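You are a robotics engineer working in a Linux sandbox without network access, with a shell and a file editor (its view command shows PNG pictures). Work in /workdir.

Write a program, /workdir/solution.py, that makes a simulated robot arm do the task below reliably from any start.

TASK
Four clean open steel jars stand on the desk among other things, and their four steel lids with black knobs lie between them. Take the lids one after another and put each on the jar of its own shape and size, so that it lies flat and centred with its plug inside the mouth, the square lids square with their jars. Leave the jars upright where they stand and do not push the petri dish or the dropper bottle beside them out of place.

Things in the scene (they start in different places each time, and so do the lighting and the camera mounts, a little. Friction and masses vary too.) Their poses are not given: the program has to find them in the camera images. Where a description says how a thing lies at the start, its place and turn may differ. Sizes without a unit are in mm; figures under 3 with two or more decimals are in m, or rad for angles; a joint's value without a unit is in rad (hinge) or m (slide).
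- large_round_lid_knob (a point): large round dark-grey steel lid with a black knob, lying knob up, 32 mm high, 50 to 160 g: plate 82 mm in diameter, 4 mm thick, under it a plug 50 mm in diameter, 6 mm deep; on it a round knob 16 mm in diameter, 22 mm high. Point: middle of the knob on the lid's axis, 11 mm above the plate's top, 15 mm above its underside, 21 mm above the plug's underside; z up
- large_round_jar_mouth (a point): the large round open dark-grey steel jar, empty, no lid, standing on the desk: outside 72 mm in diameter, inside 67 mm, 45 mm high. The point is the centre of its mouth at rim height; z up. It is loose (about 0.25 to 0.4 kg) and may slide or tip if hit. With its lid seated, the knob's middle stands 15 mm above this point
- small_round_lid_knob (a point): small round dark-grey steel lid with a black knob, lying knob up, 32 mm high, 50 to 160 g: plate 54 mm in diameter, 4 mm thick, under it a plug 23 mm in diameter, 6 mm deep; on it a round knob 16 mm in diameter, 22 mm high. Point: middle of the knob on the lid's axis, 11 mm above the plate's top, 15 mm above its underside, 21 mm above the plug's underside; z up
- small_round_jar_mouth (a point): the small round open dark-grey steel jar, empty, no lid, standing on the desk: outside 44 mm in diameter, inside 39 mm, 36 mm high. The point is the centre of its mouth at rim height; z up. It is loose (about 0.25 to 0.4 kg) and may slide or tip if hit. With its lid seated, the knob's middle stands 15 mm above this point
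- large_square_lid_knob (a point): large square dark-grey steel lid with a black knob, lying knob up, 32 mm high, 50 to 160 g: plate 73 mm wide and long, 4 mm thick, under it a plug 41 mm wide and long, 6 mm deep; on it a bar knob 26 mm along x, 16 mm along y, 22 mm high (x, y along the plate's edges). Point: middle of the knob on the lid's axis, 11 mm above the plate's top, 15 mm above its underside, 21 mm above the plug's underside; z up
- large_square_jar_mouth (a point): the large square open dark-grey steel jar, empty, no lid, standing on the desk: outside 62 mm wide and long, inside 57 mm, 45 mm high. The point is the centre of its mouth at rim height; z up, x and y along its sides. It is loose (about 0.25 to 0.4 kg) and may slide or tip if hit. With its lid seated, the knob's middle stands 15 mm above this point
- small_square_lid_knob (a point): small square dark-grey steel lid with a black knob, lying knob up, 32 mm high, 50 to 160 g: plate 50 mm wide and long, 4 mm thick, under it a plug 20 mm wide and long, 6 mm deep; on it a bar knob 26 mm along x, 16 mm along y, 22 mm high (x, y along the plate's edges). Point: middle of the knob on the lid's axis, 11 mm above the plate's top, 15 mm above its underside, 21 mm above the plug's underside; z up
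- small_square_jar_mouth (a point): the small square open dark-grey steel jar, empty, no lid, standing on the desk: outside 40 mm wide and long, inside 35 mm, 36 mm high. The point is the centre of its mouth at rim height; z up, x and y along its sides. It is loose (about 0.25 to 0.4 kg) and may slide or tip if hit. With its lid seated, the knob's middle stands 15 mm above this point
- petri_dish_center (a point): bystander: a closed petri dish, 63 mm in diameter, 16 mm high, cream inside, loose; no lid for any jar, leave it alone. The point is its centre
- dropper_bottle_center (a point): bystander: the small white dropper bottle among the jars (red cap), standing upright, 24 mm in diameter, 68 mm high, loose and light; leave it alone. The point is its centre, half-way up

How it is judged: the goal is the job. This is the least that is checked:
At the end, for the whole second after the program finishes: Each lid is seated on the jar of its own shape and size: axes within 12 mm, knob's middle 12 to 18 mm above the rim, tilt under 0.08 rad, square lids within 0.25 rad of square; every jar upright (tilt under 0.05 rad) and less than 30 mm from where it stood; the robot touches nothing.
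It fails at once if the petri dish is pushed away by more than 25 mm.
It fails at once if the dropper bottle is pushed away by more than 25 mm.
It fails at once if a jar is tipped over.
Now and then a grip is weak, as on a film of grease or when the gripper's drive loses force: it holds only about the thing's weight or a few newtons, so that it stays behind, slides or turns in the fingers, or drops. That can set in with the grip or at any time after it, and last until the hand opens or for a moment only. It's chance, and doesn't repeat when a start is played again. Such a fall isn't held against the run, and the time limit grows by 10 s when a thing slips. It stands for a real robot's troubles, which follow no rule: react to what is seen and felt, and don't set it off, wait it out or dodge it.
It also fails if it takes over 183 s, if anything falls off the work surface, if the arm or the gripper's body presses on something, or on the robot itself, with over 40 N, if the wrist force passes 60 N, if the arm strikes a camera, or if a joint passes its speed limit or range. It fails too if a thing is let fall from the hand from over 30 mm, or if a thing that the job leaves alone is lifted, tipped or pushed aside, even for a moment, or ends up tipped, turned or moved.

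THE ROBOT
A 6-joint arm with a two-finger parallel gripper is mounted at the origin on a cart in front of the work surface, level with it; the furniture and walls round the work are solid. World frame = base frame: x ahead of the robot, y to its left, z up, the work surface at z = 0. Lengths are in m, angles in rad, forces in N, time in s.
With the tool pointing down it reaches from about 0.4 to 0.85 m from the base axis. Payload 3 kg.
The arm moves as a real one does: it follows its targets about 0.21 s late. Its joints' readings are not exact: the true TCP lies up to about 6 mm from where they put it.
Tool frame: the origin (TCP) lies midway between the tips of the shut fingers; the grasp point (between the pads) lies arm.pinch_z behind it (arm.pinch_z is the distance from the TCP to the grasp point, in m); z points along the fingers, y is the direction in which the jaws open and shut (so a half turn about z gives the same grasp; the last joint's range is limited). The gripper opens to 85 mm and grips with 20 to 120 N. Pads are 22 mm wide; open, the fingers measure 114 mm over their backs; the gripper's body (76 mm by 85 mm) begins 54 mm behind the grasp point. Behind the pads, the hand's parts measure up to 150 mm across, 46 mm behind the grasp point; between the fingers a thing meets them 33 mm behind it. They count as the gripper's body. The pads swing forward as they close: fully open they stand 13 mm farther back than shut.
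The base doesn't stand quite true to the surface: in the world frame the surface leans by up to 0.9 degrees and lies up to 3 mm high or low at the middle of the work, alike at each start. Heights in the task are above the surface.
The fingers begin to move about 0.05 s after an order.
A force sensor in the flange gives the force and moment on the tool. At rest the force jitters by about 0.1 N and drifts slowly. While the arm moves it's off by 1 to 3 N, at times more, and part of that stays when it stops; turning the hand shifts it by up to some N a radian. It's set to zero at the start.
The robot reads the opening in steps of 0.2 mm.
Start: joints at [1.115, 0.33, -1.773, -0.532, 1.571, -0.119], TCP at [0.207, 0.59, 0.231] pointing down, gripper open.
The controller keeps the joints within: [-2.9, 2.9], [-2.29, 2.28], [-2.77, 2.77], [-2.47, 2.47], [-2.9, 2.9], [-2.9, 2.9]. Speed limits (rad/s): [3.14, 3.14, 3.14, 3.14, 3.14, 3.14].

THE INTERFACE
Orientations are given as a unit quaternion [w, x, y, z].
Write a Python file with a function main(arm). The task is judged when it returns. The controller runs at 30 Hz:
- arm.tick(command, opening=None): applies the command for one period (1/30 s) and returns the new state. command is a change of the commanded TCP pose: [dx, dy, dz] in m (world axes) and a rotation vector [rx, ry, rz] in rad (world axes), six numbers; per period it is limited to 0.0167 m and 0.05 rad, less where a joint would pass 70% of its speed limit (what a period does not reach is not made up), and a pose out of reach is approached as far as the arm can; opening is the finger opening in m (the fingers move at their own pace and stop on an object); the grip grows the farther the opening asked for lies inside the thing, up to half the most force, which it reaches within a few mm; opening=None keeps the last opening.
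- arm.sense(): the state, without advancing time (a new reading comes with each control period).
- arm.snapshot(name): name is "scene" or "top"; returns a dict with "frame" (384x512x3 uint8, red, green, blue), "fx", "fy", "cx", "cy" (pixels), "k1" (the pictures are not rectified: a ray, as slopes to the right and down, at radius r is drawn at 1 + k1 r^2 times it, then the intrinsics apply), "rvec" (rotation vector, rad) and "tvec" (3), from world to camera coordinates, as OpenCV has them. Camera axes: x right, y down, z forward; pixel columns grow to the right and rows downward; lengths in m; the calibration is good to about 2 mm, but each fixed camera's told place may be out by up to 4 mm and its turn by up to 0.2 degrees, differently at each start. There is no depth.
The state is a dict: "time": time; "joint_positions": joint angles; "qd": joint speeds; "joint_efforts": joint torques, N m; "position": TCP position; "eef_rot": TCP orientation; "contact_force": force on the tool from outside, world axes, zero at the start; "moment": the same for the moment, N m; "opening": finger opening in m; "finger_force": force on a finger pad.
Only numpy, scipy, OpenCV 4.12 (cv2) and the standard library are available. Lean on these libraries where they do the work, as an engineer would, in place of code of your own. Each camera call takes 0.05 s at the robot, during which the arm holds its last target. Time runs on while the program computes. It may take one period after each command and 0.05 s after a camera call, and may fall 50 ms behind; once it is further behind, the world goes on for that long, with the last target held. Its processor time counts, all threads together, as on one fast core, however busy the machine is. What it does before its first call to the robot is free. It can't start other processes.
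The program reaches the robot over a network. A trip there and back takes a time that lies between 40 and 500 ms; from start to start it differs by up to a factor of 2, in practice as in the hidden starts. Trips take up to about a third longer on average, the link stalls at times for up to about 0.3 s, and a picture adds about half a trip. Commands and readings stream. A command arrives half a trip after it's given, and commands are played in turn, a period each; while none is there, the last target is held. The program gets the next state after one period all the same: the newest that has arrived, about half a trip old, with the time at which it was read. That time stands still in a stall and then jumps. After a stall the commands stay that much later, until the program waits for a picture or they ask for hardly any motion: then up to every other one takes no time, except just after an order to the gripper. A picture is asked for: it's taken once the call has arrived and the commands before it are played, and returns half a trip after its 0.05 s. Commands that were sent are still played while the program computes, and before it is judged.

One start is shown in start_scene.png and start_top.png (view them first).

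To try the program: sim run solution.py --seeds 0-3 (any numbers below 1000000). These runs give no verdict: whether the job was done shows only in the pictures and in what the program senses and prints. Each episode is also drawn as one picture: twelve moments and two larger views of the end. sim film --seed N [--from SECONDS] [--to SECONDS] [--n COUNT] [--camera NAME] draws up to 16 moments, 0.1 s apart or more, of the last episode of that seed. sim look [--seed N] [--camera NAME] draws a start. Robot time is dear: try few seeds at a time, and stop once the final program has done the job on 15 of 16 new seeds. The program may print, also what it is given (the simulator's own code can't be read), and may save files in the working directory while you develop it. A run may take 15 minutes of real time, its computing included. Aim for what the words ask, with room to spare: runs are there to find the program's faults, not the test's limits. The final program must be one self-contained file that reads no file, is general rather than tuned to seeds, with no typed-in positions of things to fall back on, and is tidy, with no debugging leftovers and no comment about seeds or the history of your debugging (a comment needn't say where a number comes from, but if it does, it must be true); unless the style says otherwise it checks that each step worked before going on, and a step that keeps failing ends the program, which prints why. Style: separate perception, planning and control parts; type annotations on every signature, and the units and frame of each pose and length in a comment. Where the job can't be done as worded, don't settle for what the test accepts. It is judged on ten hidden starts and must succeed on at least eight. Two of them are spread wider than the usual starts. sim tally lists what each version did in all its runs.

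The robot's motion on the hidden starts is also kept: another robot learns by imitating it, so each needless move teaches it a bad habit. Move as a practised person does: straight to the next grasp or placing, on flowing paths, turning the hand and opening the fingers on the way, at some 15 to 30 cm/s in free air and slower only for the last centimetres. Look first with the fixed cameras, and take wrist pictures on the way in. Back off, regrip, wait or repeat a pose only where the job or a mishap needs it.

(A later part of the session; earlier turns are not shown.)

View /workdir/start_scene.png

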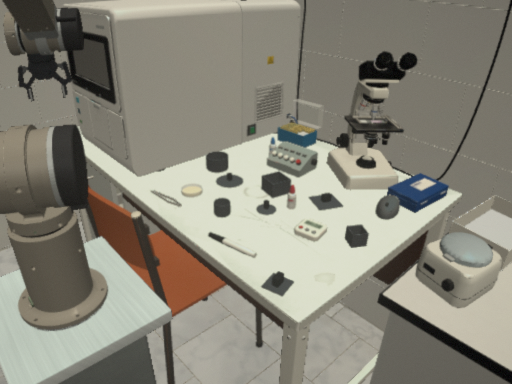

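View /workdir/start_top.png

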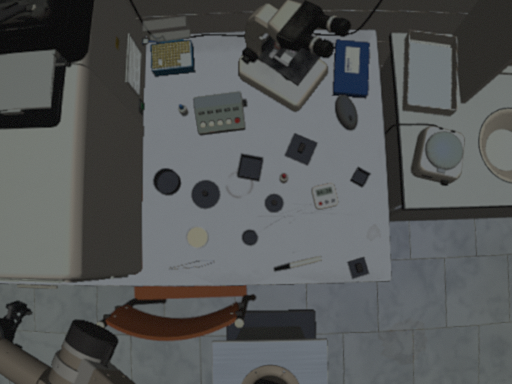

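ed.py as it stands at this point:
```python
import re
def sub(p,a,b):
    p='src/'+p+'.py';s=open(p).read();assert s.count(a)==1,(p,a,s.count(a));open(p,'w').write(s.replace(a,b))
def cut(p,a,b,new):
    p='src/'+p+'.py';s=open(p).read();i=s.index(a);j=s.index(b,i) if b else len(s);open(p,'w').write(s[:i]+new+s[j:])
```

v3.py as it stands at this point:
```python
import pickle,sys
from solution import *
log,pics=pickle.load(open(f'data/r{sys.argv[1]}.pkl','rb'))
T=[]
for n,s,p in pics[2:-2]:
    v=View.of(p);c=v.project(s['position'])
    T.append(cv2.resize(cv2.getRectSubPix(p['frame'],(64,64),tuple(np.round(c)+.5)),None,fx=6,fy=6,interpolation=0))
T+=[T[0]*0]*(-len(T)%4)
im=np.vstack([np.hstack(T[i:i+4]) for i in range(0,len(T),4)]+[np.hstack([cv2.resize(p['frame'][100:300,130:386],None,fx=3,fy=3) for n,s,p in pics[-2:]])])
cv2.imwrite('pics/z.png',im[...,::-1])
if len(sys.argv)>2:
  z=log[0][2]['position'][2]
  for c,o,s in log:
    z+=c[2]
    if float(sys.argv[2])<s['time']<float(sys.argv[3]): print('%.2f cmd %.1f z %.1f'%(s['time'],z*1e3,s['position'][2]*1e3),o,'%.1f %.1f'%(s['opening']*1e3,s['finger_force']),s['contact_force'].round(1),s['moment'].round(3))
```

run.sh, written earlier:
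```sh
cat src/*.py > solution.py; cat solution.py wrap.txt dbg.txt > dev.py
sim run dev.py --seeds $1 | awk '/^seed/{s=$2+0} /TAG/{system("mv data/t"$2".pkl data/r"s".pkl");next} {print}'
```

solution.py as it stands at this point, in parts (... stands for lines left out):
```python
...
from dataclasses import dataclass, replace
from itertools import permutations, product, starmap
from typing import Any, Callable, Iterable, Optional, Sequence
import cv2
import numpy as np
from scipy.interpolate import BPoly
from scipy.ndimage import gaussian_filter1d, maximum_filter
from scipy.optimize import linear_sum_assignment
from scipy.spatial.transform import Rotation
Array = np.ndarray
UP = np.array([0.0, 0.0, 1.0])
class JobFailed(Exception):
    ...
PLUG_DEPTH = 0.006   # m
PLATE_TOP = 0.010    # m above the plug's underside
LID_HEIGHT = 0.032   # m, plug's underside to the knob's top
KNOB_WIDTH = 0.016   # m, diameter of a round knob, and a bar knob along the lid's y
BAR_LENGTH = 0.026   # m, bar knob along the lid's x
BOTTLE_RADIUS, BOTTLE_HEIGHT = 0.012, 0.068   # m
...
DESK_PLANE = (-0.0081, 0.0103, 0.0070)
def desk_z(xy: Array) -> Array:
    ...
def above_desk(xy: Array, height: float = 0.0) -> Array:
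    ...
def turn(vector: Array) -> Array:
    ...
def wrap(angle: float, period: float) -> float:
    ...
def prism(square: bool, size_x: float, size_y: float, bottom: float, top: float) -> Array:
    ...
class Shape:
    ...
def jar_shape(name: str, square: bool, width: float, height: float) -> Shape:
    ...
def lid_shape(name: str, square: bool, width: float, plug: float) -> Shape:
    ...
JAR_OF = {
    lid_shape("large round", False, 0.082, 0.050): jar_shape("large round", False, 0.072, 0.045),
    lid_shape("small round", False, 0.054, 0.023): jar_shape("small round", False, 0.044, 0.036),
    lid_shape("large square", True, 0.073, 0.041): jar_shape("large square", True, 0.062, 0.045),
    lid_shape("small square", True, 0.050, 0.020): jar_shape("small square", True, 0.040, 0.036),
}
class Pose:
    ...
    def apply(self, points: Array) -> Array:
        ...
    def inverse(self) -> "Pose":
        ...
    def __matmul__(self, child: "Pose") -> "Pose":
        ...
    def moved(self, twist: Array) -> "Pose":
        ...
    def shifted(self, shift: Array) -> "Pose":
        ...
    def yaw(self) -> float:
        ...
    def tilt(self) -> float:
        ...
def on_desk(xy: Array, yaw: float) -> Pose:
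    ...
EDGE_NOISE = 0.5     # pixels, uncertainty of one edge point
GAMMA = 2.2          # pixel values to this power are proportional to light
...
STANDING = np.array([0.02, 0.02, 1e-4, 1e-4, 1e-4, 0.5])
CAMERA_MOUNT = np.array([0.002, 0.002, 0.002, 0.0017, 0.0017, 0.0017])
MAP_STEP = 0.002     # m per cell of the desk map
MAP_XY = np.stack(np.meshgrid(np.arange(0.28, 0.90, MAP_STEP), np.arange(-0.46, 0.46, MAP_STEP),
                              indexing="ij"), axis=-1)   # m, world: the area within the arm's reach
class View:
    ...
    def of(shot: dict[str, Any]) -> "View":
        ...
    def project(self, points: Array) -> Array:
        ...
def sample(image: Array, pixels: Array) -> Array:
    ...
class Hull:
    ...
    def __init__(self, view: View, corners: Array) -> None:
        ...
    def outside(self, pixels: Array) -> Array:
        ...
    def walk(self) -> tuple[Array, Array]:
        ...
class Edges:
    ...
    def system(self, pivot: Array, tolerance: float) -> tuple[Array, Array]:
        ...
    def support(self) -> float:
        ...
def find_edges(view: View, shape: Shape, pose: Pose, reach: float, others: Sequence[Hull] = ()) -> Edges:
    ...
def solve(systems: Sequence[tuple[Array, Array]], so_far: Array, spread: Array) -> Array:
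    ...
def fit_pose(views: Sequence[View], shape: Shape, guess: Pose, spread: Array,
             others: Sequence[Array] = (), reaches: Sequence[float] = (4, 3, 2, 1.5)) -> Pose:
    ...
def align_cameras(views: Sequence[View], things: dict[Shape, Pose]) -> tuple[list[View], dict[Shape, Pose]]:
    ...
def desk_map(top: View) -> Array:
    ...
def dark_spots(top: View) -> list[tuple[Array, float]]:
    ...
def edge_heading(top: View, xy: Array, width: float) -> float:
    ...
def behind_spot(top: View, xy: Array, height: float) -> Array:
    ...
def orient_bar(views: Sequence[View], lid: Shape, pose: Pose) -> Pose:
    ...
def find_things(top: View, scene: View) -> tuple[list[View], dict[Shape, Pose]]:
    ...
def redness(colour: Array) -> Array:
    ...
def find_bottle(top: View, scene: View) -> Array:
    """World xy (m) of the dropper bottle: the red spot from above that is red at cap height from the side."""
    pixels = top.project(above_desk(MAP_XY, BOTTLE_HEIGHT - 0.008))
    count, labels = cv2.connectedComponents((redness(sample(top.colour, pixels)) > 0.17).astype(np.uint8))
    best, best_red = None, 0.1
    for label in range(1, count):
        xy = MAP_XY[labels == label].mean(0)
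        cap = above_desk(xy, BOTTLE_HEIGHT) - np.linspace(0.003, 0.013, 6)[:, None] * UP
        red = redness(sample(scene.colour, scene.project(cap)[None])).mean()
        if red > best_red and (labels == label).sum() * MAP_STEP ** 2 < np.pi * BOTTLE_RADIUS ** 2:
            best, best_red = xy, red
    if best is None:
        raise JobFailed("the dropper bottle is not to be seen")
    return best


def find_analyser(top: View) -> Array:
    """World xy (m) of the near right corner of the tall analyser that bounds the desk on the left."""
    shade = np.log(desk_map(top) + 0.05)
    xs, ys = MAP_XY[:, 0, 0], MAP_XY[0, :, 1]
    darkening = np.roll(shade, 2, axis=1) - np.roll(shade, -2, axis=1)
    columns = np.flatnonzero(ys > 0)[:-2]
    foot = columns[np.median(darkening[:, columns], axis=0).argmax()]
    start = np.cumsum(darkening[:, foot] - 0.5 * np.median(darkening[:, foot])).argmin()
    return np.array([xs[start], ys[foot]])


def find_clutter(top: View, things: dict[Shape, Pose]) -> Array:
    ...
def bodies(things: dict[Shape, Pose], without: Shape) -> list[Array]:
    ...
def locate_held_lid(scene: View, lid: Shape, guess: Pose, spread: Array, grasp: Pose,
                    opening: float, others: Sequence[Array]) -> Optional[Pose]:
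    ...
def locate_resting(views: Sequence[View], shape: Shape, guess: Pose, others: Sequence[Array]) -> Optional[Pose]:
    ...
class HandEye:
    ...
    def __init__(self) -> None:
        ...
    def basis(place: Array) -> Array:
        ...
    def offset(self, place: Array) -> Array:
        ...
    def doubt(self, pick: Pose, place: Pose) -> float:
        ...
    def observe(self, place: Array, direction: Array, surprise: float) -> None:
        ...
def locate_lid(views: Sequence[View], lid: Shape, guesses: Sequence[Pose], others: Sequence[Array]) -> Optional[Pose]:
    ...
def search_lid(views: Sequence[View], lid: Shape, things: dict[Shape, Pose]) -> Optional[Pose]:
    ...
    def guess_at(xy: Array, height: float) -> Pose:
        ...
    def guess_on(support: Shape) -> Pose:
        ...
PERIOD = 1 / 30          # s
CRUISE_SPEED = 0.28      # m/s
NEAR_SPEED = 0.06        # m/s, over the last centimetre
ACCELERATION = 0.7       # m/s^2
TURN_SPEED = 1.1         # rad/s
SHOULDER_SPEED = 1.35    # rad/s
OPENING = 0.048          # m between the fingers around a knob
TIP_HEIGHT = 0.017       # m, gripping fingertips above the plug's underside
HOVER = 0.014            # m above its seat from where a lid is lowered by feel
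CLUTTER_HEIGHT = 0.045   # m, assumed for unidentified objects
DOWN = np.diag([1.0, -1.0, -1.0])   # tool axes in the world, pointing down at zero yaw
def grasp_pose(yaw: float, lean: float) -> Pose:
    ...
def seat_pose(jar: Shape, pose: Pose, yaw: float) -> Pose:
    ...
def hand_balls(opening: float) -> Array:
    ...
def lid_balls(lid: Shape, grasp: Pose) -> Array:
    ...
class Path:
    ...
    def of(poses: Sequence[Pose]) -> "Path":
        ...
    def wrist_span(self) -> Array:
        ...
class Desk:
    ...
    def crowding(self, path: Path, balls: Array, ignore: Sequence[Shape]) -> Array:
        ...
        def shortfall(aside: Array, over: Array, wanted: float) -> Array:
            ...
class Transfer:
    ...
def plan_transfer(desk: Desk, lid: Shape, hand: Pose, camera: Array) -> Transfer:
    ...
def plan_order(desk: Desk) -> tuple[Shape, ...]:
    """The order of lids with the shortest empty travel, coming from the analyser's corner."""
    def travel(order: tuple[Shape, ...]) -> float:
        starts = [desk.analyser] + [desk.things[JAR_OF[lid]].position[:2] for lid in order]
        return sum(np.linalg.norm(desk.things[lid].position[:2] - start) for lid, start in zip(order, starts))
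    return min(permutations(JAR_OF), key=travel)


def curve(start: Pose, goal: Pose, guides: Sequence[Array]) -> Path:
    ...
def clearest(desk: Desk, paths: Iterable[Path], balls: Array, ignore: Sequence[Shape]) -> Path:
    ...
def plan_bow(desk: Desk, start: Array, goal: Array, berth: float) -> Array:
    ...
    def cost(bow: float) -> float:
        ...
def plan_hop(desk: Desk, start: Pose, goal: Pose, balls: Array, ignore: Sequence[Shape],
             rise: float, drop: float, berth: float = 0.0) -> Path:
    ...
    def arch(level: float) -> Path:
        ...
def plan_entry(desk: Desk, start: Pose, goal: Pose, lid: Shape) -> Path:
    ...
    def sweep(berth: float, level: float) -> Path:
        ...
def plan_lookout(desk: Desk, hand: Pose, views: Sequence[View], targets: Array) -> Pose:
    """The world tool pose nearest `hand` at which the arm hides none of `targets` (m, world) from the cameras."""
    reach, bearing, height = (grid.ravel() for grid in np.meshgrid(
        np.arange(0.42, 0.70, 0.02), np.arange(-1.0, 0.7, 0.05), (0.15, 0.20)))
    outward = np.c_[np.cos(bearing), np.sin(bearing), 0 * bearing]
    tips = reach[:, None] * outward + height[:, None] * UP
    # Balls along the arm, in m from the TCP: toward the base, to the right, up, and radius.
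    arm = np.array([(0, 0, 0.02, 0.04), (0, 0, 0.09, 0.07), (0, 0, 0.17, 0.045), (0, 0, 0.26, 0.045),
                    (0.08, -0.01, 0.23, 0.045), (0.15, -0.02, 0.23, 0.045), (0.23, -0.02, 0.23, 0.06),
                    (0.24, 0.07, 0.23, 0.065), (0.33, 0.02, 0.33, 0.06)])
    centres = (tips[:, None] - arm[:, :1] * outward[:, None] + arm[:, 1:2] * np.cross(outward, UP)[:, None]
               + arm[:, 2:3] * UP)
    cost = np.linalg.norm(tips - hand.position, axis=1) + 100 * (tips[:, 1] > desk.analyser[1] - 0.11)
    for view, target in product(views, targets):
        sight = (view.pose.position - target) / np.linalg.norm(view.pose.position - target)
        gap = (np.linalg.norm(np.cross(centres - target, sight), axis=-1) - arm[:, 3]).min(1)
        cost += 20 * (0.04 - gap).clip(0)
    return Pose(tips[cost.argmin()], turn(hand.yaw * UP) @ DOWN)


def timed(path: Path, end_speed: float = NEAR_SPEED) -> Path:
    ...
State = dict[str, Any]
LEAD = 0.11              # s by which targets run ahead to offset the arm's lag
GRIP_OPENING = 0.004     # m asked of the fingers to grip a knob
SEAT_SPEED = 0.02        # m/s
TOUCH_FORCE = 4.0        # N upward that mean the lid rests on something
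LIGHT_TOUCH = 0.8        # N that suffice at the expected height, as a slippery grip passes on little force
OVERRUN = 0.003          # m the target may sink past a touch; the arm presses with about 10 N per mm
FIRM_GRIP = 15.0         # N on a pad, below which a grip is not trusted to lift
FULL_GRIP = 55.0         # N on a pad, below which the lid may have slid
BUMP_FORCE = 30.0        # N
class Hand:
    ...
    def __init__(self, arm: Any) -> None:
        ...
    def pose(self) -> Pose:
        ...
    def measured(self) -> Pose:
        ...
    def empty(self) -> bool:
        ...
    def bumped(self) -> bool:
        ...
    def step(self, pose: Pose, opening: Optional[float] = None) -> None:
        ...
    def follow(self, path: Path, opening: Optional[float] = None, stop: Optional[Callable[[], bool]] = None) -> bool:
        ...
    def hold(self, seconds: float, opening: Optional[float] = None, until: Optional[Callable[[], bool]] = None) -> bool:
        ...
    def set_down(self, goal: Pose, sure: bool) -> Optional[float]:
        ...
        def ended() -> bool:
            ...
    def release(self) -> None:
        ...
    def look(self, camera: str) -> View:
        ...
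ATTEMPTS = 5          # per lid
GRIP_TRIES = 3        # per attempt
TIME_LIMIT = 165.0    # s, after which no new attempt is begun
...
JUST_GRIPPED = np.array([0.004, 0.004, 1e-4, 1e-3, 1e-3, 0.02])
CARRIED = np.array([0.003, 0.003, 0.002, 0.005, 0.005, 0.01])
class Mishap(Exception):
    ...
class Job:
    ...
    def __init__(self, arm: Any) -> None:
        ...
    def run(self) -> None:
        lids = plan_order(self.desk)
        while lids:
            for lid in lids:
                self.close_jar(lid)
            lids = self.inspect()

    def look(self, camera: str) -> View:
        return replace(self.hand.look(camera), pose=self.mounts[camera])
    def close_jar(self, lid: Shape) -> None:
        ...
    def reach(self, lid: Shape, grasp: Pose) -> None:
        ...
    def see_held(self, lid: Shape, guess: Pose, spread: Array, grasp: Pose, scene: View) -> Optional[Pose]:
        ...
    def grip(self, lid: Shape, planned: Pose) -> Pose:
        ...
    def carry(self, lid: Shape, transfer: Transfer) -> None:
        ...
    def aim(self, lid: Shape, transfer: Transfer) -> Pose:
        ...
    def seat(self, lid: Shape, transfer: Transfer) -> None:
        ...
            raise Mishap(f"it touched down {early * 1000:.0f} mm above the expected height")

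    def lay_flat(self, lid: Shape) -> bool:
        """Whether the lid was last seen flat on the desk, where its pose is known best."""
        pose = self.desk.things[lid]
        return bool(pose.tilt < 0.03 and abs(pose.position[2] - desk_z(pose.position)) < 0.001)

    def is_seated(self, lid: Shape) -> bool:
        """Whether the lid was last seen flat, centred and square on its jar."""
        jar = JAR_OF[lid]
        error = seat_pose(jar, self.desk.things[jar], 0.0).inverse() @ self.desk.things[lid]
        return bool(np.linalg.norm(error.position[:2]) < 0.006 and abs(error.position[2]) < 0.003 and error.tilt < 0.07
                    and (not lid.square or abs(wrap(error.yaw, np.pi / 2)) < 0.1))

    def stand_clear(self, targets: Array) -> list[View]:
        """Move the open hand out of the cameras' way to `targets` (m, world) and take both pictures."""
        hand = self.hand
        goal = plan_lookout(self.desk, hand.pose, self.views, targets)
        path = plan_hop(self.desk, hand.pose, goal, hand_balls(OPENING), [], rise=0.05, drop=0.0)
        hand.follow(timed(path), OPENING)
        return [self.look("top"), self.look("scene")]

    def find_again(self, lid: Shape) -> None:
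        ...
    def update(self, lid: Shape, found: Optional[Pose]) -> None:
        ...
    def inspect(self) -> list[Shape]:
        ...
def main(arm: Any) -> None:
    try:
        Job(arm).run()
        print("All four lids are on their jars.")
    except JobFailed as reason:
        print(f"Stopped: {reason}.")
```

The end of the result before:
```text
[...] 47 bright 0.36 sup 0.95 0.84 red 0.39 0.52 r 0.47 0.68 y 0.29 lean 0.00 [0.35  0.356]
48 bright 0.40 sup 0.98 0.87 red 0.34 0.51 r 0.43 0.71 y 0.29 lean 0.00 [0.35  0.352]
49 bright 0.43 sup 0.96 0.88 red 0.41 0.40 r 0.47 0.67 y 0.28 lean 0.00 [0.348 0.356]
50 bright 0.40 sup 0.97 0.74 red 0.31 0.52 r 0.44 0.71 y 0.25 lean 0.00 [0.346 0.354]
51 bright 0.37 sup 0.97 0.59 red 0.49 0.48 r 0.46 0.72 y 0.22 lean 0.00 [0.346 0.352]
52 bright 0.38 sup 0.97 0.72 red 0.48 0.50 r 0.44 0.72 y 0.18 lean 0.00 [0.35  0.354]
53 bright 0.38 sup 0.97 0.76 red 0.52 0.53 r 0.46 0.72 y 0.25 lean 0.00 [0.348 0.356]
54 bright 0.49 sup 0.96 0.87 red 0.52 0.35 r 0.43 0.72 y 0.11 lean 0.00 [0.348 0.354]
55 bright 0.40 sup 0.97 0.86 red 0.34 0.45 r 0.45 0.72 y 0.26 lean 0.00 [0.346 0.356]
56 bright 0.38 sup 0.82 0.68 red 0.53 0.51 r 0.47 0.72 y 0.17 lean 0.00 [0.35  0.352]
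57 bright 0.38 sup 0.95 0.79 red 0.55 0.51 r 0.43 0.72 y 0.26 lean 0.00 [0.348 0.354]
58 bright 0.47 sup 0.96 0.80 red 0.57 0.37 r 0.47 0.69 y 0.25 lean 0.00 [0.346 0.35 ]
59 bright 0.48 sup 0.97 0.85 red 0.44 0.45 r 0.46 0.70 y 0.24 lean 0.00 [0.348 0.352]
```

```bash
cd /workdir; cat > t5.py <<'E'
import pickle
from solution import *
o=[]
for s in range(60):
    top=View.of(pickle.load(open(f'data/s{s}.pkl','rb'))['top'])
    shade = np.log(desk_map(top) + 0.05);ys=MAP_XY[0,:,1]
    p=np.median(np.roll(shade, 2, axis=1) - np.roll(shade, -2, axis=1),0)[:-2];ys=ys[:-2]
    o.append((round(float(p[abs(ys-.354)<.012].max()),2),round(float(abs(p[(ys>0)&(abs(ys-.354)>.02)]).max()),2),s))
print(sorted(o)[:12],max(x[1] for x in o))
E
python3 t5.py
```

```text
[(0.22, 0.0, 20), (0.46, 0.0, 30), (0.51, 0.0, 33), (0.55, 0.01, 58), (0.57, 0.0, 52), (0.57, 0.01, 34), (0.58, 0.0, 56), (0.58, 0.01, 10), (0.58, 0.01, 21), (0.61, 0.0, 44), (0.61, 0.01, 15), (0.62, 0.0, 27)] 0.01
```

```bash
cd /workdir; python3 - <<'E'
from ed import *
sub('c_perc',"""    pixels = top.project(above_desk(MAP_XY, BOTTLE_HEIGHT - 0.008))
    count, labels = cv2.connectedComponents((redness(sample(top.colour, pixels)) > 0.17).astype(np.uint8))
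""","""    from_above = redness(sample(top.colour, top.project(above_desk(MAP_XY, BOTTLE_HEIGHT - 0.008))))
    count, labels = cv2.connectedComponents((from_above > max(np.median(from_above), 0) + 0.12).astype(np.uint8))
""")
cut('c_perc',"    darkening =","    return np.array([xs","""    contrast = np.roll(shade, 2, axis=1) - np.roll(shade, -2, axis=1)
    typical = np.median(contrast, axis=0)
    columns = np.flatnonzero(ys > 0)[:-2]
    foot = columns[np.abs(typical[columns]).argmax()]
    start = np.cumsum(contrast[:, foot] / typical[foot] - 0.5).argmin()
""")
sub('d_plan','''coming from the analyser's corner."""''','''coming from the analyser's corner.
    A lid close to the analyser does not go first, while the hand's offset is still unknown."""''')
sub('d_plan',"        return sum(np.linalg.norm(desk.things[lid].position[:2] - start) for lid, start in zip(order, starts))","""        cramped = desk.analyser[1] - desk.things[order[0]].position[1] < 0.07
        return cramped + sum(np.linalg.norm(desk.things[lid].position[:2] - start) for lid, start in zip(order, starts))""")
sub('d_plan',"np.arange(0.42, 0.70, 0.02), np.arange(-1.0,","np.arange(0.42, 0.67, 0.02), np.arange(-0.9,")
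cut('f_job',"    def is_seated","    def stand_clear",'''    def misfit(self, lid: Shape) -> Pose:
        """The lid's last known pose in the frame of its seat on the jar."""
        jar = JAR_OF[lid]
        return seat_pose(jar, self.desk.things[jar], 0.0).inverse() @ self.desk.things[lid]

    def is_seated(self, lid: Shape) -> bool:
        """Whether the lid, as last known, lies flat, centred and square on its jar."""
        error = self.misfit(lid)
        return bool(np.linalg.norm(error.position[:2]) < 0.005 and abs(error.position[2]) < 0.003 and error.tilt < 0.07
                    and (not lid.square or abs(wrap(error.yaw, np.pi / 2)) < 0.1))

''')
sub('f_job',"            lids = self.inspect()\n","""            lids = self.inspect()
        for lid in JAR_OF:
            print(f"{lid.name}: seated, {np.linalg.norm(self.misfit(lid).position[:2]) * 1000:.1f} mm off centre")
""")
sub('f_job','''        print("All four lids are on their jars.")\n''','')
E
cp dbg0.txt dbg.txt; for s in 24 34 42 56; do bash run.sh $s; done; awk 'length>120{print FILENAME,FNR}' solution.py; sed -n '/^# =* control/,$p' solution.py
```

```text
seed 24: ran (35.99 s, 0.4 s of it while the program computed)
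  peaks (forces smoothed over 0.04 s; joint_speed as a share of its limit): {'wrist_N': 20.69, 'joint_speed': 0.42}
  printed:
    5.8 small square lid op 14.5 F 62 bias [-4.7  5.5] inhand [ 0.2  0.3 -1. ] aim [ 0.3 -1.1  0. ] touch [0.6 0.1 0.8] weakest 61 t 11.0
    14.2 small round lid op 13.4 F 59 bias [-2.4  5.5] inhand [-0.6  0.  -1.3] aim [0. 0. 0.] touch [0.2 0.3 0.4] weakest 59 t 18.4
    21.6 large round lid op 13.4 F 60 bias [-4.4  5.1] inhand [-0.3  0.4 -0.7] aim [0. 0. 0.] touch [0.5 0.1 1.3] weakest 58 t 25.2
    28.5 large square lid op 14.5 F 61 bias [-2.6  7.5] inhand [ 0.8  0.2 -1.2] aim [0. 0. 0.] touch [ 0.4 -0.1  0.5] weakest 61 t 31.3
      seen large round lid [ 1.9 -0.  -0.2] tilt 0.00 yaw -0.00
      seen small round lid [ 0.3 -1.9 -0.1] tilt 0.00 yaw 0.00
      seen large square lid [ 0.9 -0.8  0. ] tilt 0.00 yaw 0.01
      seen small square lid [ 1.9 -0.1 -0. ] tilt 0.00 yaw -0.01
    large round lid: seated, 1.9 mm off centre
    small round lid: seated, 1.9 mm off centre
    large square lid: seated, 1.2 mm off centre
    small square lid: seated, 1.9 mm off centre
1 run
seed 34: ran (32.77 s, 0.56 s of it while the program computed)
  peaks (forces smoothed over 0.04 s; joint_speed as a share of its limit): {'wrist_N': 22.25, 'joint_speed': 0.37}
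  printed:
    5.5 small square lid op 14.5 F 63 bias [-2.5  1.3] inhand [-0.3  0.1 -1. ] aim [-2.1 -1.1  0. ] touch [ 0.4  0.2 -0. ] weakest 61 t 10.2
    13.0 small round lid op 13.6 F 59 bias [1.3 2.4] inhand [ 0.5 -0.2 -0.7] aim [0. 0. 0.] touch [ 0.3  0.  -0.1] weakest 59 t 16.3
    19.2 large round lid op 13.6 F 58 bias [-0.4  3.6] inhand [ 1.5  0.3 -1.1] aim [0. 0. 0.] touch [ 0.3  0.2 -0.5] weakest 58 t 22.1
    24.8 large square lid op 24.5 F 62 bias [-1.6  2.9] inhand [-0.1  0.2 -0.8] aim [0. 0. 0.] touch [0.8 0.1 0.4] weakest 61 t 28.0
      seen large round lid [ 0.8  0.4 -0.1] tilt 0.00 yaw -0.00
      seen small round lid [-0.2 -0.2 -0. ] tilt 0.00 yaw -0.00
      seen large square lid [2.1 0.9 0. ] tilt 0.00 yaw -0.00
      seen small square lid [0.1 0.2 0. ] tilt 0.00 yaw 0.00
    large round lid: seated, 0.9 mm off centre
    small round lid: seated, 0.3 mm off centre
    large square lid: seated, 2.3 mm off centre
    small square lid: seated, 0.2 mm off centre
1 run
seed 42: ran (40.43 s, 0.68 s of it while the program computed)
  peaks (forces smoothed over 0.04 s; joint_speed as a share of its limit): {'wrist_N': 31.81, 'joint_speed': 0.32}
  printed:
    5.8 small round lid op 13.6 F 59 bias [-0.4  0.3] inhand [ 0.2  0.  -0.9] aim [0.4 0.2 0. ] touch [ 0.1 -0.4  3. ] weakest 10 t 12.6
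    small round lid: it touched down 3 mm above the expected height
      seen small round lid [ 4.1 -0.6 -0.1] tilt 0.00 yaw -0.00
    19.2 small square lid op 24.3 F 61 bias [-0.6  0.5] inhand [-0.5  0.1 -1.4] aim [0. 0. 0.] touch [-0.3  0.5  0. ] weakest 60 t 22.1
    25.7 large square lid op 14.5 F 62 bias [0.6 2. ] inhand [ 1.4 -0.3 -0.7] aim [0. 0. 0.] touch [0.7 0.4 0.8] weakest 61 t 28.8
    31.7 large round lid op 13.4 F 59 bias [0.7 2.1] inhand [ 1.   0.  -1.2] aim [0. 0. 0.] touch [0.3 0.1 0.6] weakest 59 t 35.3
      seen large round lid [ 2.4  0.7 -0.1] tilt 0.00 yaw -0.00
      seen small round lid [ 4.1 -0.6 -0. ] tilt 0.00 yaw -0.00
      seen large square lid [ 2.5  0.5 -0. ] tilt 0.00 yaw 0.00
      seen small square lid [0.7 0.  0.1] tilt 0.00 yaw -0.00
    large round lid: seated, 2.5 mm off centre
    small round lid: seated, 4.1 mm off centre
    large square lid: seated, 2.6 mm off centre
    small square lid: seated, 0.7 mm off centre
1 run
seed 56: ran (32.19 s, 0.34 s of it while the program computed)
  peaks (forces smoothed over 0.04 s; joint_speed as a share of its limit): {'wrist_N': 52.6, 'joint_speed': 0.36}
  printed:
    5.8 small square lid op 24.5 F 61 bias [ 1.5 -1. ] inhand [-0.2 -0.1 -1.1] aim [0. 0. 0.] touch [0.3 0.4 0.5] weakest 59 t 8.8
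    12.1 small round lid op 13.6 F 59 bias [ 1.5 -1.6] inhand [ 0.2 -0.3 -1. ] aim [0. 0. 0.] touch [ 0.2  0.4 -0.2] weakest 59 t 14.8
    17.7 large round lid op 13.6 F 59 bias [ 2.5 -1.2] inhand [ 1.  -0.3 -0.8] aim [0. 0. 0.] touch [0.3 0.5 2.6] weakest 9 t 20.9
    23.8 large square lid op 14.5 F 61 bias [3.8 0.1] inhand [ 2.1 -0.2 -0.7] aim [0. 0. 0.] touch [1.2 0.1 0.1] weakest 60 t 27.4
      seen large round lid [ 0.9 -0.5 -0.1] tilt 0.00 yaw -0.00
      seen small round lid [-0.1  0.3 -0.1] tilt 0.00 yaw -0.00
      seen large square lid [ 1.3 -1.7 -0.1] tilt 0.00 yaw -0.01
      seen small square lid [ 0.4  0.5 -0.1] tilt 0.00 yaw -0.01
    large round lid: seated, 1.1 mm off centre
    small round lid: seated, 0.3 mm off centre
    large square lid: seated, 2.1 mm off centre
    small square lid: seated, 0.6 mm off centre
1 run
# ============================================================== control

State = dict[str, Any]
LEAD = 0.11              # s by which targets run ahead to offset the arm's lag
GRIP_OPENING = 0.004     # m asked of the fingers to grip a knob
SEAT_SPEED = 0.02        # m/s
TOUCH_FORCE = 4.0        # N upward that mean the lid rests on something
LIGHT_TOUCH = 0.8        # N that suffice at the expected height, as a slippery grip passes on little force
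OVERRUN = 0.003          # m the target may sink past a touch; the arm presses with about 10 N per mm
FIRM_GRIP = 15.0         # N on a pad, below which a grip is not trusted to lift
FULL_GRIP = 55.0         # N on a pad, below which the lid may have slid
BUMP_FORCE = 30.0        # N


class Hand:
    """Streams tool poses to the arm and reads its senses."""

    def __init__(self, arm: Any) -> None:
        self.arm = arm
        self.state: State = arm.sense()
        self.bias = np.zeros(3)       # m, world: where the cameras see the TCP less where the joints put it
        self.reaction = 0.5           # s from a touch until the arm can answer it
        self.weakest = 0.0            # N, least pad force since the last grip
        self.target = self.measured   # last tool pose commanded, without the bias

    @property
    def pose(self) -> Pose:
        """World tool pose last commanded."""
        return self.target.shifted(self.bias)

    @property
    def measured(self) -> Pose:
        """World tool pose last read."""
        return Pose(self.state["position"] + self.bias,
                    Rotation.from_quat(np.roll(self.state["eef_rot"], -1)).as_matrix())

    def empty(self) -> bool:
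        """Whether the fingers have shut farther than a knob would let them."""
        return self.state["opening"] < KNOB_WIDTH - 0.006

    def bumped(self) -> bool:
        """Whether the open hand presses on something."""
        return self.state["opening"] > OPENING - 0.005 and np.linalg.norm(self.state["contact_force"]) > BUMP_FORCE

    def step(self, pose: Pose, opening: Optional[float] = None) -> None:
        """One period toward a world tool pose, within the controller's limits; `opening` in m."""
        shift = pose.position - self.pose.position
        spin = Rotation.from_matrix(pose.rotation @ self.target.rotation.T).as_rotvec()
        command = np.append(shift / max(1, np.linalg.norm(shift) / 0.016), spin / max(1, np.linalg.norm(spin) / 0.049))
        self.target = self.target.moved(command)
        self.state = self.arm.tick(command, opening)
        self.weakest = min(self.weakest, self.state["finger_force"])

    def follow(self, path: Path, opening: Optional[float] = None, stop: Optional[Callable[[], bool]] = None) -> bool:
        """Play a timed path with the fingers at `opening` (m). False if `stop` cut it short."""
        positions = path.positions + LEAD / PERIOD * np.gradient(path.positions, axis=0)
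        for position, rotation in zip(positions, path.rotations):
            self.step(Pose(position, rotation), opening)
            if stop is not None and stop():
                return False
        self.step(Pose(path.positions[-1], path.rotations[-1]))
        return True

    def hold(self, seconds: float, opening: Optional[float] = None, until: Optional[Callable[[], bool]] = None) -> bool:
        """Stay put with the fingers at `opening` (m) for at most `seconds`. True once `until` holds."""
        for _ in range(round(seconds / PERIOD)):
            self.step(self.pose, opening)
            if until is not None and until():
                return True
        return False

    def set_down(self, goal: Pose, sure: bool) -> Optional[float]:
        """Lower the held lid by feel to just below the world tool pose `goal`, slowly unless the goal is `sure`
        and the grip never faltered. Returns how far (m) above `goal` it touched, or None if no touch was felt."""
        forces = [self.state["contact_force"][2]]

        def ended() -> bool:
            forces.append(self.state["contact_force"][2])
            support = np.array(forces[-4:]) - np.median(forces)
            arrived = self.measured.position[2] < goal.position[2] + 0.001
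            return self.empty() or support[-1] > TOUCH_FORCE or (arrived and support.min() > LIGHT_TOUCH)

        end = goal.position - (0.002 if sure else 0.004) * UP
        while (left := np.linalg.norm(end - self.pose.position)) > 1e-6:
            speed = SEAT_SPEED if sure and self.weakest > FULL_GRIP else min(OVERRUN / self.reaction, SEAT_SPEED)
            self.step(self.pose.shifted((end - self.pose.position) * min(speed * PERIOD / left, 1)))
            if ended():
                break
        else:
            if not self.hold(self.reaction + 0.5, until=ended):
                return None
        return float(self.measured.position[2] - goal.position[2])

    def release(self) -> None:
        """Take back any pressing or sinking and open the fingers."""
        overrun = np.clip(self.measured.position[2] - self.pose.position[2], 0, 0.01)
        self.step(self.pose.shifted(overrun * UP), OPENING)
        self.hold(0.2)

    def look(self, camera: str) -> View:
        asked = self.state["time"]
        view = View.of(self.arm.snapshot(camera))
        self.state = self.arm.sense()
        self.reaction = (self.state["time"] - asked) / 1.5 + 0.05   # a picture takes a trip and a half
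        return view


# ============================================================== the job

ATTEMPTS = 5          # per lid
GRIP_TRIES = 3        # per attempt
TIME_LIMIT = 165.0    # s, after which no new attempt is begun
# Spreads of the held lid's pose about the expected one: x, y, z (m) and turns about them (rad), world axes.
JUST_GRIPPED = np.array([0.004, 0.004, 1e-4, 1e-3, 1e-3, 0.02])
CARRIED = np.array([0.003, 0.003, 0.002, 0.005, 0.005, 0.01])


class Mishap(Exception):
    """A step did not work, but may if it is tried again."""


class Job:
    """Looks at the desk, then closes the jars one by one and checks them."""

    def __init__(self, arm: Any) -> None:
        self.hand, self.hand_eye = Hand(arm), HandEye()
        self.views, things = find_things(self.hand.look("top"), self.hand.look("scene"))
        top, scene = self.views
        self.mounts = {"top": top.pose, "scene": scene.pose}   # corrected camera poses, world
        self.desk = Desk(things, find_bottle(top, scene), find_analyser(top), find_clutter(top, things))
        self.attempts = dict.fromkeys(JAR_OF, 0)

    def run(self) -> None:
        lids = plan_order(self.desk)
        while lids:
            for lid in lids:
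                self.close_jar(lid)
            lids = self.inspect()
        for lid in JAR_OF:
            print(f"{lid.name}: seated, {np.linalg.norm(self.misfit(lid).position[:2]) * 1000:.1f} mm off centre")

    def look(self, camera: str) -> View:
        return replace(self.hand.look(camera), pose=self.mounts[camera])

    def close_jar(self, lid: Shape) -> None:
        """Put one lid on its jar, starting over after a mishap."""
        while not self.is_seated(lid):
            self.attempts[lid] += 1
            if self.attempts[lid] > ATTEMPTS or self.hand.state["time"] > TIME_LIMIT:
                raise JobFailed(f"no tries or time left for the {lid.name}")
            transfer = plan_transfer(self.desk, lid, self.hand.pose, self.mounts["scene"].position)
            try:
                self.reach(lid, transfer.grasp)
                transfer = replace(transfer, grasp=self.grip(lid, transfer.grasp))
                self.carry(lid, transfer)
                self.seat(lid, transfer)
            except Mishap as mishap:
                print(f"{lid.name}: {mishap}")
                self.find_again(lid)

    def reach(self, lid: Shape, grasp: Pose) -> None:
        """Bring the open fingers round the knob; `grasp` is the tool pose in the lid's frame."""
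        hand, desk = self.hand, self.desk
        goal = desk.things[lid] @ grasp
        hand.bias = self.hand_eye.offset(goal.position)
        if hand.pose.position[1] > desk.analyser[1]:
            path = plan_entry(desk, hand.pose, goal, lid)
        else:
            path = plan_hop(desk, hand.pose, goal, hand_balls(OPENING), [lid], rise=0.045, drop=0.06)
        if not hand.follow(timed(path), OPENING, stop=hand.bumped):
            raise Mishap("the hand met something on the way")

    def see_held(self, lid: Shape, guess: Pose, spread: Array, grasp: Pose, scene: View) -> Optional[Pose]:
        """World pose near `guess` of the lid held at `grasp` (lid's frame), if it can be seen."""
        return locate_held_lid(scene, lid, guess, spread, grasp, self.hand.state["opening"],
                               bodies(self.desk.things, lid))

    def grip(self, lid: Shape, planned: Pose) -> Pose:
        """Shut the fingers; returns the grasp obtained in place of the `planned` one (tool in the lid's frame).
        The jaws draw the lid to their middle, which shows the camera where the hand really is."""
        hand, things = self.hand, self.desk.things
        for _ in range(GRIP_TRIES):
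            hand.hold(0.4, GRIP_OPENING)
            scene = self.look("scene")
            hand.hold(1.0, until=lambda: hand.state["finger_force"] > 0.5 or hand.empty())
            if hand.empty():
                raise Mishap("the fingers missed the knob")
            if hand.state["finger_force"] > FIRM_GRIP:
                break
            print(f"{lid.name}: the grip is weak")
            hand.hold(0.25, hand.state["opening"] + 0.015)
        else:
            raise JobFailed(f"the fingers get no firm grip on the {lid.name}")
        hand.weakest = hand.state["finger_force"]
        seen = self.see_held(lid, things[lid], JUST_GRIPPED, planned, scene) if self.lay_flat(lid) else None
        if seen is not None:
            things[lid], jaws = seen, hand.measured.rotation[:, 1]
            self.hand_eye.observe(seen.position, jaws, jaws @ ((seen @ planned).position - hand.measured.position))
            hand.bias = self.hand_eye.offset(seen.position)
        return things[lid].inverse() @ hand.measured

    def carry(self, lid: Shape, transfer: Transfer) -> None:
        """Carry the lid to just above its jar."""
        hand = self.hand
        goal = (transfer.seat @ transfer.grasp).shifted(HOVER * UP)
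        hand.bias = self.hand_eye.offset(goal.position)
        balls = np.vstack([hand_balls(BAR_LENGTH), lid_balls(lid, transfer.grasp)])
        path = plan_hop(self.desk, hand.pose, goal, balls, [lid], rise=0.05, drop=0.02, berth=0.6 * lid.width + 0.035)
        if not hand.follow(timed(path, end_speed=0.04), stop=hand.empty):
            raise Mishap("it slipped out of the fingers")

    def aim(self, lid: Shape, transfer: Transfer) -> Pose:
        """World tool pose that seats the lid, corrected by a picture while the hand's offset is in doubt."""
        hand, goal = self.hand, transfer.seat @ transfer.grasp
        if self.hand_eye.doubt(self.desk.things[lid] @ transfer.grasp, goal) < 0.0025:
            return goal
        hand.hold(0.1)
        scene = self.look("scene")
        expected = hand.measured @ transfer.grasp.inverse()
        seen = self.see_held(lid, expected, CARRIED, transfer.grasp, scene) or expected
        return goal.shifted((expected.position - seen.position) * [1, 1, 0])

    def seat(self, lid: Shape, transfer: Transfer) -> None:
        """Lower the lid into the mouth and let go once it rests there."""
        early = self.hand.set_down(self.aim(lid, transfer), sure=self.lay_flat(lid))
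        if self.hand.empty():
            raise Mishap("it slipped out of the fingers")
        self.hand.release()
        self.desk.things[lid] = transfer.seat
        if early is None:
            raise Mishap("no touch was felt at the jar")
        if abs(early) > PLUG_DEPTH / 2:
            raise Mishap(f"it touched down {early * 1000:.0f} mm above the expected height")

    def lay_flat(self, lid: Shape) -> bool:
        """Whether the lid was last seen flat on the desk, where its pose is known best."""
        pose = self.desk.things[lid]
        return bool(pose.tilt < 0.03 and abs(pose.position[2] - desk_z(pose.position)) < 0.001)

    def misfit(self, lid: Shape) -> Pose:
        """The lid's last known pose in the frame of its seat on the jar."""
        jar = JAR_OF[lid]
        return seat_pose(jar, self.desk.things[jar], 0.0).inverse() @ self.desk.things[lid]

    def is_seated(self, lid: Shape) -> bool:
        """Whether the lid, as last known, lies flat, centred and square on its jar."""
        error = self.misfit(lid)
        return bool(np.linalg.norm(error.position[:2]) < 0.005 and abs(error.position[2]) < 0.003 and error.tilt < 0.07
                    and (not lid.square or abs(wrap(error.yaw, np.pi / 2)) < 0.1))

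    def stand_clear(self, targets: Array) -> list[View]:
        """Move the open hand out of the cameras' way to `targets` (m, world) and take both pictures."""
        hand = self.hand
        goal = plan_lookout(self.desk, hand.pose, self.views, targets)
        path = plan_hop(self.desk, hand.pose, goal, hand_balls(OPENING), [], rise=0.05, drop=0.0)
        hand.follow(timed(path), OPENING)
        return [self.look("top"), self.look("scene")]

    def find_again(self, lid: Shape) -> None:
        """Find a lid after a mishap: where it lay, or else wherever it came to rest, with what it may have nudged."""
        things = self.desk.things
        self.hand.release()
        if self.lay_flat(lid):
            found = locate_resting([self.look("scene")], lid, things[lid], bodies(things, lid))
            if found is not None:
                things[lid] = found
                return
        views = self.stand_clear(np.linspace(things[lid].position, above_desk(self.hand.pose.position), 5))
        self.update(lid, search_lid(views, lid, things))
        for other, jar in JAR_OF.items():
            if not self.is_seated(other):
                for shape in (jar,) if other is lid else (jar, other):
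                    things[shape] = locate_resting(views, shape, things[shape], bodies(things, shape)) or things[shape]

    def update(self, lid: Shape, found: Optional[Pose]) -> None:
        """Note where a lid was `found` (world). If it was not, look once more with the arm elsewhere."""
        if found is None:
            hidden = above_desk(np.outer((0.75, 0.9, 1.0, 1.15), self.hand.pose.position))
            found = search_lid(self.stand_clear(hidden), lid, self.desk.things)
        if found is None:
            raise JobFailed(f"the {lid.name} is not to be seen lying knob up")
        self.desk.things[lid] = found

    def inspect(self) -> list[Shape]:
        """The lids that the cameras do not see seated."""
        things = self.desk.things
        views = self.stand_clear(np.array([things[lid].position for lid in JAR_OF]))
        for lid in JAR_OF:
            self.update(lid, search_lid(views, lid, things))
        return [lid for lid in JAR_OF if not self.is_seated(lid)]


def main(arm: Any) -> None:
    try:
        Job(arm).run()
    except JobFailed as reason:
        print(f"Stopped: {reason}.")
```

```bash
cd /workdir; python3 v3.py 56 19.2 21.6 | cut -d']' -f1; python3 v3.py 34 15.3 17 | cut -d']' -f1 | awk 'NR%2'
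```

```text
19.21 cmd 71.8 z 77.9 None 13.6 58.6 [ 0.4 -1.8 -1.1
19.24 cmd 70.5 z 78.5 None 13.6 58.6 [ 0.3 -1.  -0.3
19.26 cmd 69.2 z 78.8 None 13.6 58.6 [ 1.1 -1.5 -0.6
19.28 cmd 68.0 z 79.2 None 13.6 58.6 [-0.1 -1.1  0. 
19.32 cmd 66.9 z 79.7 None 13.6 58.6 [-1.7 -0.2  0.2
19.38 cmd 66.1 z 80.5 None 13.6 58.6 [-0.8 -1.  -0.8
19.42 cmd 65.8 z 80.7 None 13.6 58.6 [-0.8 -1.3 -0.4
19.45 cmd 65.9 z 80.9 None 13.6 58.6 [-0.2 -2.2 -0.7
19.48 cmd 66.3 z 80.9 None 13.6 58.6 [ 0.4 -0.4 -1.9
19.52 cmd 66.7 z 80.8 None 13.6 58.6 [ 0.7 -0.1 -1.3
19.55 cmd 67.0 z 80.6 None 13.6 58.6 [-0.1  0.3 -2.6
19.57 cmd 67.1 z 80.4 None 13.6 58.6 [-0.   1.3 -1.8
19.60 cmd 67.1 z 80.1 None 13.6 58.6 [-1.1  0.5 -2.3
19.65 cmd 66.5 z 80.4 None 13.6 58.6 [-1.4 -1.4  0.1
19.68 cmd 65.8 z 80.6 None 13.6 58.6 [-0.4  0.2  1.2
19.72 cmd 65.1 z 80.1 None 13.6 58.6 [-0.8 -0.2 -0.6
19.75 cmd 64.5 z 79.1 None 13.6 58.6 [-1.4  0.2 -0.6
19.78 cmd 63.8 z 77.7 None 13.6 58.6 [-1.3 -0.7 -0.3
19.78 cmd 63.1 z 77.7 None 13.6 58.6 [-1.3 -0.7 -0.3
19.82 cmd 62.5 z 76.2 None 13.6 58.6 [-1.  -0.8 -0.1
19.88 cmd 61.8 z 73.6 None 13.6 58.6 [-1.1 -0.2 -0.1
19.91 cmd 61.1 z 72.2 None 13.6 58.6 [-1.1 -0.4 -1.9
19.94 cmd 60.5 z 71.0 None 13.6 58.6 [-1.3 -0.2 -1.6
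19.98 cmd 59.8 z 70.0 None 13.6 58.6 [-1.6 -0.4 -1.3
20.01 cmd 59.1 z 69.2 None 13.6 58.6 [-1.1 -0.6 -1.6
20.02 cmd 58.5 z 68.9 None 13.6 58.6 [-0.6 -0.5 -1. 
20.06 cmd 57.8 z 68.5 None 13.6 58.6 [-0.9 -0.8 -1.2
20.12 cmd 57.1 z 68.1 None 13.6 58.6 [-0.7 -1.2 -1.5
20.15 cmd 56.5 z 68.0 None 13.6 58.6 [-0.6 -1.  -1.6
20.18 cmd 55.8 z 67.8 None 13.6 58.6 [-0.3 -0.8 -1.2
20.19 cmd 55.1 z 67.8 None 13.6 58.6 [-0.3 -1.  -1.1
20.21 cmd 54.5 z 67.6 None 14.5 30.4 [-0.5 -1.1 -0.6
20.24 cmd 54.3 z 67.3 None 15.2 11.7 [-0.7 -1.  -0.8
20.27 cmd 54.1 z 66.9 None 15.4 9.4 [-0.6 -1.1 -0.6
20.31 cmd 53.9 z 66.4 None 13.2 63.3 [-0.2 -1.4 -2. 
20.38 cmd 53.7 z 65.1 None 13.2 58.5 [-1.  -1.4 -0.4
20.42 cmd 53.5 z 64.5 None 13.2 58.5 [-0.7 -1.9 -0.5
20.44 cmd 53.3 z 64.1 None 13.2 58.5 [-0.7 -1.7 -1. 
20.48 cmd 53.1 z 63.4 None 13.2 58.5 [-0.9 -1.9 -1.2
20.48 cmd 52.9 z 63.3 None 13.2 58.5 [-1.  -1.7 -1.4
20.52 cmd 52.7 z 62.6 None 13.2 58.5 [-1.3 -1.  -0.8
20.57 cmd 52.5 z 61.6 None 13.2 58.5 [-1.5 -0.8 -1. 
20.62 cmd 52.3 z 60.7 None 13.2 58.5 [-1.1 -0.2 -0.6
20.65 cmd 52.1 z 60.0 None 13.2 58.5 [-1.4 -1.2 -1.3
20.68 cmd 51.9 z 59.5 None 13.2 58.5 [-1.3 -1.1 -1.3
20.71 cmd 51.7 z 58.8 None 13.2 58.5 [-1.1 -1.7 -1.2
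20.75 cmd 51.5 z 58.0 None 13.2 58.5 [-0.5 -1.  -1.4
20.77 cmd 51.3 z 57.5 None 13.2 58.5 [-0.2 -1.2 -1.8
20.81 cmd 51.1 z 56.9 None 13.2 58.5 [-0.5 -1.  -1.4
20.84 cmd 51.1 z 56.4 None 13.2 58.5 [-0.7 -0.7 -1.4
20.88 cmd 51.1 z 55.9 None 13.2 58.7 [-0.6 -0.5 -0.6
20.91 cmd 51.1 z 55.7 None 13.2 59.8 [-2.4 -0.2  9.2
20.94 cmd 55.7 z 55.7 0.048 13.2 60.1 [-3.5 -0.3 12.1
20.95 cmd 55.7 z 55.7 None 13.2 60.2 [-4.   0.1 13.1
20.98 cmd 55.7 z 55.7 None 13.2 60.7 [-4.8  0.  17.4
21.04 cmd 55.7 z 55.6 None 13.2 61.4 [-5.9  0.7 24.1
21.07 cmd 55.7 z 55.6 None 13.2 61.6 [-6.4  0.8 26.5
21.09 cmd 55.7 z 55.6 None 13.2 61.9 [-7.1  1.  28.8
21.15 cmd 55.7 z 55.6 None 13.2 62.5 [-7.8  1.1 34.4
21.18 cmd 56.5 z 55.5 0.048 13.2 62.9 [-8.9  1.1 37.5
21.22 cmd 57.3 z 55.5 0.048 13.2 63.2 [-9.5  1.3 40.8
21.24 cmd 59.5 z 55.5 0.048 13.2 63.5 [-9.8  1.3 42.9
21.25 cmd 63.2 z 55.5 0.048 13.2 63.5 [-9.7  1.5 43.6
21.28 cmd 68.1 z 55.5 0.048 13.2 63.9 [-10.    1.8  46.6
21.32 cmd 74.0 z 55.4 0.048 13.2 64.3 [-10.6   1.7  50.1
21.38 cmd 80.2 z 55.4 0.048 13.2 64.6 [-11.5   2.1  52.8
21.41 cmd 86.2 z 55.2 0.048 15.7 2.3 [ 3.4 -1.9  6.7
21.43 cmd 91.1 z 55.1 0.048 19.1 0.0 [-0.4 -1.8  0.6
21.47 cmd 94.3 z 54.9 0.048 24.0 0.0 [-0.5 -1.6  0.6
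21.51 cmd 95.5 z 54.1 0.048 30.2 0.0 [ 0.  -1.3  0.5
21.55 cmd 94.8 z 53.4 0.048 36.5 0.0 [-0.  -1.5 -0.2
21.58 cmd 93.0 z 53.3 0.048 41.4 0.0 [-0.5 -1.4  0.2
15.45 cmd 45.4 z 57.6 None 13.6 58.6 [ 0.5  0.2 -0.5
15.50 cmd 44.1 z 56.7 None 13.6 58.6 [ 0.1  0.5 -0.8
15.60 cmd 43.4 z 55.3 None 13.6 58.6 [ 0.5  0.8 -1.3
15.64 cmd 43.4 z 54.9 None 13.6 58.6 [ 0.4  0.9 -0.8
15.72 cmd 43.4 z 54.4 None 13.6 58.6 [ 0.3  0.8 -0.6
15.80 cmd 43.4 z 53.8 None 13.6 58.6 [ 0.3  0.1 -0.2
15.83 cmd 43.4 z 53.4 None 13.6 58.6 [ 0.5  0.6 -0.2
15.92 cmd 43.4 z 52.1 None 13.6 58.6 [-0.9  0.7 -0.1
15.98 cmd 43.4 z 50.9 None 13.6 58.6 [ 0.3  0.  -0.3
16.06 cmd 43.4 z 49.5 None 13.6 58.6 [-0.1 -0.3 -0.9
16.12 cmd 43.4 z 48.2 None 13.6 58.6 [-0.1  0.3 -0.3
16.18 cmd 43.4 z 47.2 None 13.6 58.6 [ 0.1  0.6 -0.2
16.23 cmd 43.4 z 46.2 None 13.6 58.6 [ 0.6  0.2 -0.7
16.32 cmd 43.4 z 45.3 None 13.6 59.4 [-1.6  0.4  5.7
16.38 cmd 45.3 z 45.3 None 13.6 59.7 [-1.8  0.6  9.4
16.45 cmd 45.3 z 45.2 None 13.6 59.8 [-2.4  0.9 11. 
16.52 cmd 45.3 z 45.2 None 13.6 59.9 [-2.4  1.  11.9
16.58 cmd 46.0 z 45.2 0.048 13.6 60.0 [-2.5  0.9 12.5
16.64 cmd 49.1 z 45.2 0.048 13.6 60.0 [-2.6  1.  12.8
16.73 cmd 57.7 z 45.2 0.048 13.6 60.0 [-3.1  1.  12.7
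16.80 cmd 69.9 z 45.1 0.048 17.1 0.0 [-0.4  0.5 -0.6
16.85 cmd 81.5 z 45.1 0.048 24.3 0.0 [ 0.2  0.8 -0.2
16.93 cmd 87.5 z 45.1 0.048 36.8 0.0 [ 0.4  0.8 -0.6
16.99 cmd 86.8 z 45.1 0.048 45.4 0.0 [ 0.5  0.7 -0.3
```

```bash
cd /workdir; python3 - <<'E'
from ed import *
cut('e_ctl',"    def set_down","        while (left",'''    def set_down(self, goal: Pose, sure: bool) -> Optional[float]:
        """Lower the held lid toward the world tool pose `goal` until it touches or, if the goal is `sure`, arrives.
        It goes slowly where the lid may have slid. Returns how far (m) above `goal` it ended; None if it did neither."""
        forces = [self.state["contact_force"][2]]

        def ended() -> bool:
            forces.append(self.state["contact_force"][2])
            arrived = sure and self.measured.position[2] < goal.position[2] + 0.0008
            return self.empty() or arrived or forces[-1] - np.median(forces) > TOUCH_FORCE

        end = goal.position - (0.001 if sure else 0.003) * UP
''')
cut('e_ctl',"LIGHT_TOUCH =","FIRM_GRIP =","OVERRUN = 0.0033         # m the target may sink past a touch; the arm presses with about 11 N per mm\n")
sub('e_ctl',"/ 1.5 + 0.05   # a picture","/ 1.5 + ARM_LAG   # a picture")
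sub('e_ctl',"LEAD = 0.11 ","ARM_LAG = 0.21           # s\nLEAD = 0.11 ")
sub('e_ctl',"self.reaction = 0.5 ","self.reaction = 0.7 ")
sub('e_ctl',"self.reaction + 0.5,","self.reaction + 0.6,")
sub('e_ctl',"It goes slowly where the lid may have slid. Returns how far (m) above `goal` it ended; None if it did neither.","It goes slowly if the lid may have slid. Returns how far (m) above `goal` it ended; None if neither came.")
sub('f_job',"if abs(early) > PLUG_DEPTH / 2:","if early > PLUG_DEPTH - 0.002:   # the plug may be standing on the rim")
E
cat src/*.py > solution.py; awk 'length>120{print FILENAME,FNR}' solution.py; sim run solution.py --seeds 1000-1007 | grep -v 'printed:' | sed 's/(forces smoothed.*limit)//'
```

```text
seed 1000: ran (48.34 s, 0.79 s of it while the program computed)
  peaks : {'wrist_N': 14.14, 'joint_speed': 0.36}
    large round lid: no touch was felt at the jar
    large square lid: no touch was felt at the jar
    small round lid: no touch was felt at the jar
    small square lid: no touch was felt at the jar
    large round lid: seated, 0.2 mm off centre
    small round lid: seated, 0.5 mm off centre
    large square lid: seated, 1.0 mm off centre
    small square lid: seated, 1.1 mm off centre
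seed 1001: ran (31.66 s, 0.43 s of it while the program computed)
  peaks : {'wrist_N': 12.7, 'joint_speed': 0.37}
    large round lid: seated, 1.3 mm off centre
    small round lid: seated, 1.7 mm off centre
    large square lid: seated, 0.8 mm off centre
    small square lid: seated, 0.5 mm off centre
seed 1002: ran (32.26 s, 0.4 s of it while the program computed)
  peaks : {'wrist_N': 12.79, 'joint_speed': 0.32}
    large round lid: seated, 1.4 mm off centre
    small round lid: seated, 1.2 mm off centre
    large square lid: seated, 1.1 mm off centre
    small square lid: seated, 0.7 mm off centre
seed 1003: ran (32.01 s, 0.38 s of it while the program computed)
  peaks : {'wrist_N': 15.41, 'joint_speed': 0.38}
    large round lid: seated, 1.4 mm off centre
    small round lid: seated, 0.8 mm off centre
    large square lid: seated, 3.6 mm off centre
    small square lid: seated, 1.2 mm off centre
seed 1004: ran (34.53 s, 0.54 s of it while the program computed)
  peaks : {'wrist_N': 13.28, 'joint_speed': 0.49}
    large round lid: seated, 2.1 mm off centre
    small round lid: seated, 0.7 mm off centre
    large square lid: seated, 0.3 mm off centre
    small square lid: seated, 1.0 mm off centre
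seed 1005: ran (31.83 s, 0.47 s of it while the program computed)
  peaks : {'wrist_N': 15.48, 'joint_speed': 0.34}
    large round lid: seated, 1.5 mm off centre
    small round lid: seated, 0.6 mm off centre
    large square lid: seated, 0.4 mm off centre
    small square lid: seated, 2.3 mm off centre
seed 1006: ran (34.84 s, 0.44 s of it while the program computed)
  peaks : {'wrist_N': 15.52, 'joint_speed': 0.41}
    large round lid: seated, 1.5 mm off centre
    small round lid: seated, 1.2 mm off centre
    large square lid: seated, 1.5 mm off centre
    small square lid: seated, 1.7 mm off centre
seed 1007: ran (30.2 s, 0.61 s of it while the program computed)
  peaks : {'wrist_N': 12.86, 'joint_speed': 0.31}
    large round lid: seated, 1.8 mm off centre
    small round lid: seated, 0.6 mm off centre
    large square lid: seated, 1.0 mm off centre
    small square lid: seated, 1.4 mm off centre
seed 1000 drawn, picture: /workdir/pics/film_88_1000.png
seed 1001 drawn, picture: /workdir/pics/film_88_1001.png
seed 1002 drawn, picture: /workdir/pics/film_88_1002.png
seed 1003 drawn, picture: /workdir/pics/film_88_1003.png
seed 1004 drawn, picture: /workdir/pics/film_88_1004.png
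seed 1005 drawn, picture: /workdir/pics/film_88_1005.png
seed 1006 drawn, picture: /workdir/pics/film_88_1006.png
seed 1007 drawn, picture: /workdir/pics/film_88_1007.png
8 run
```

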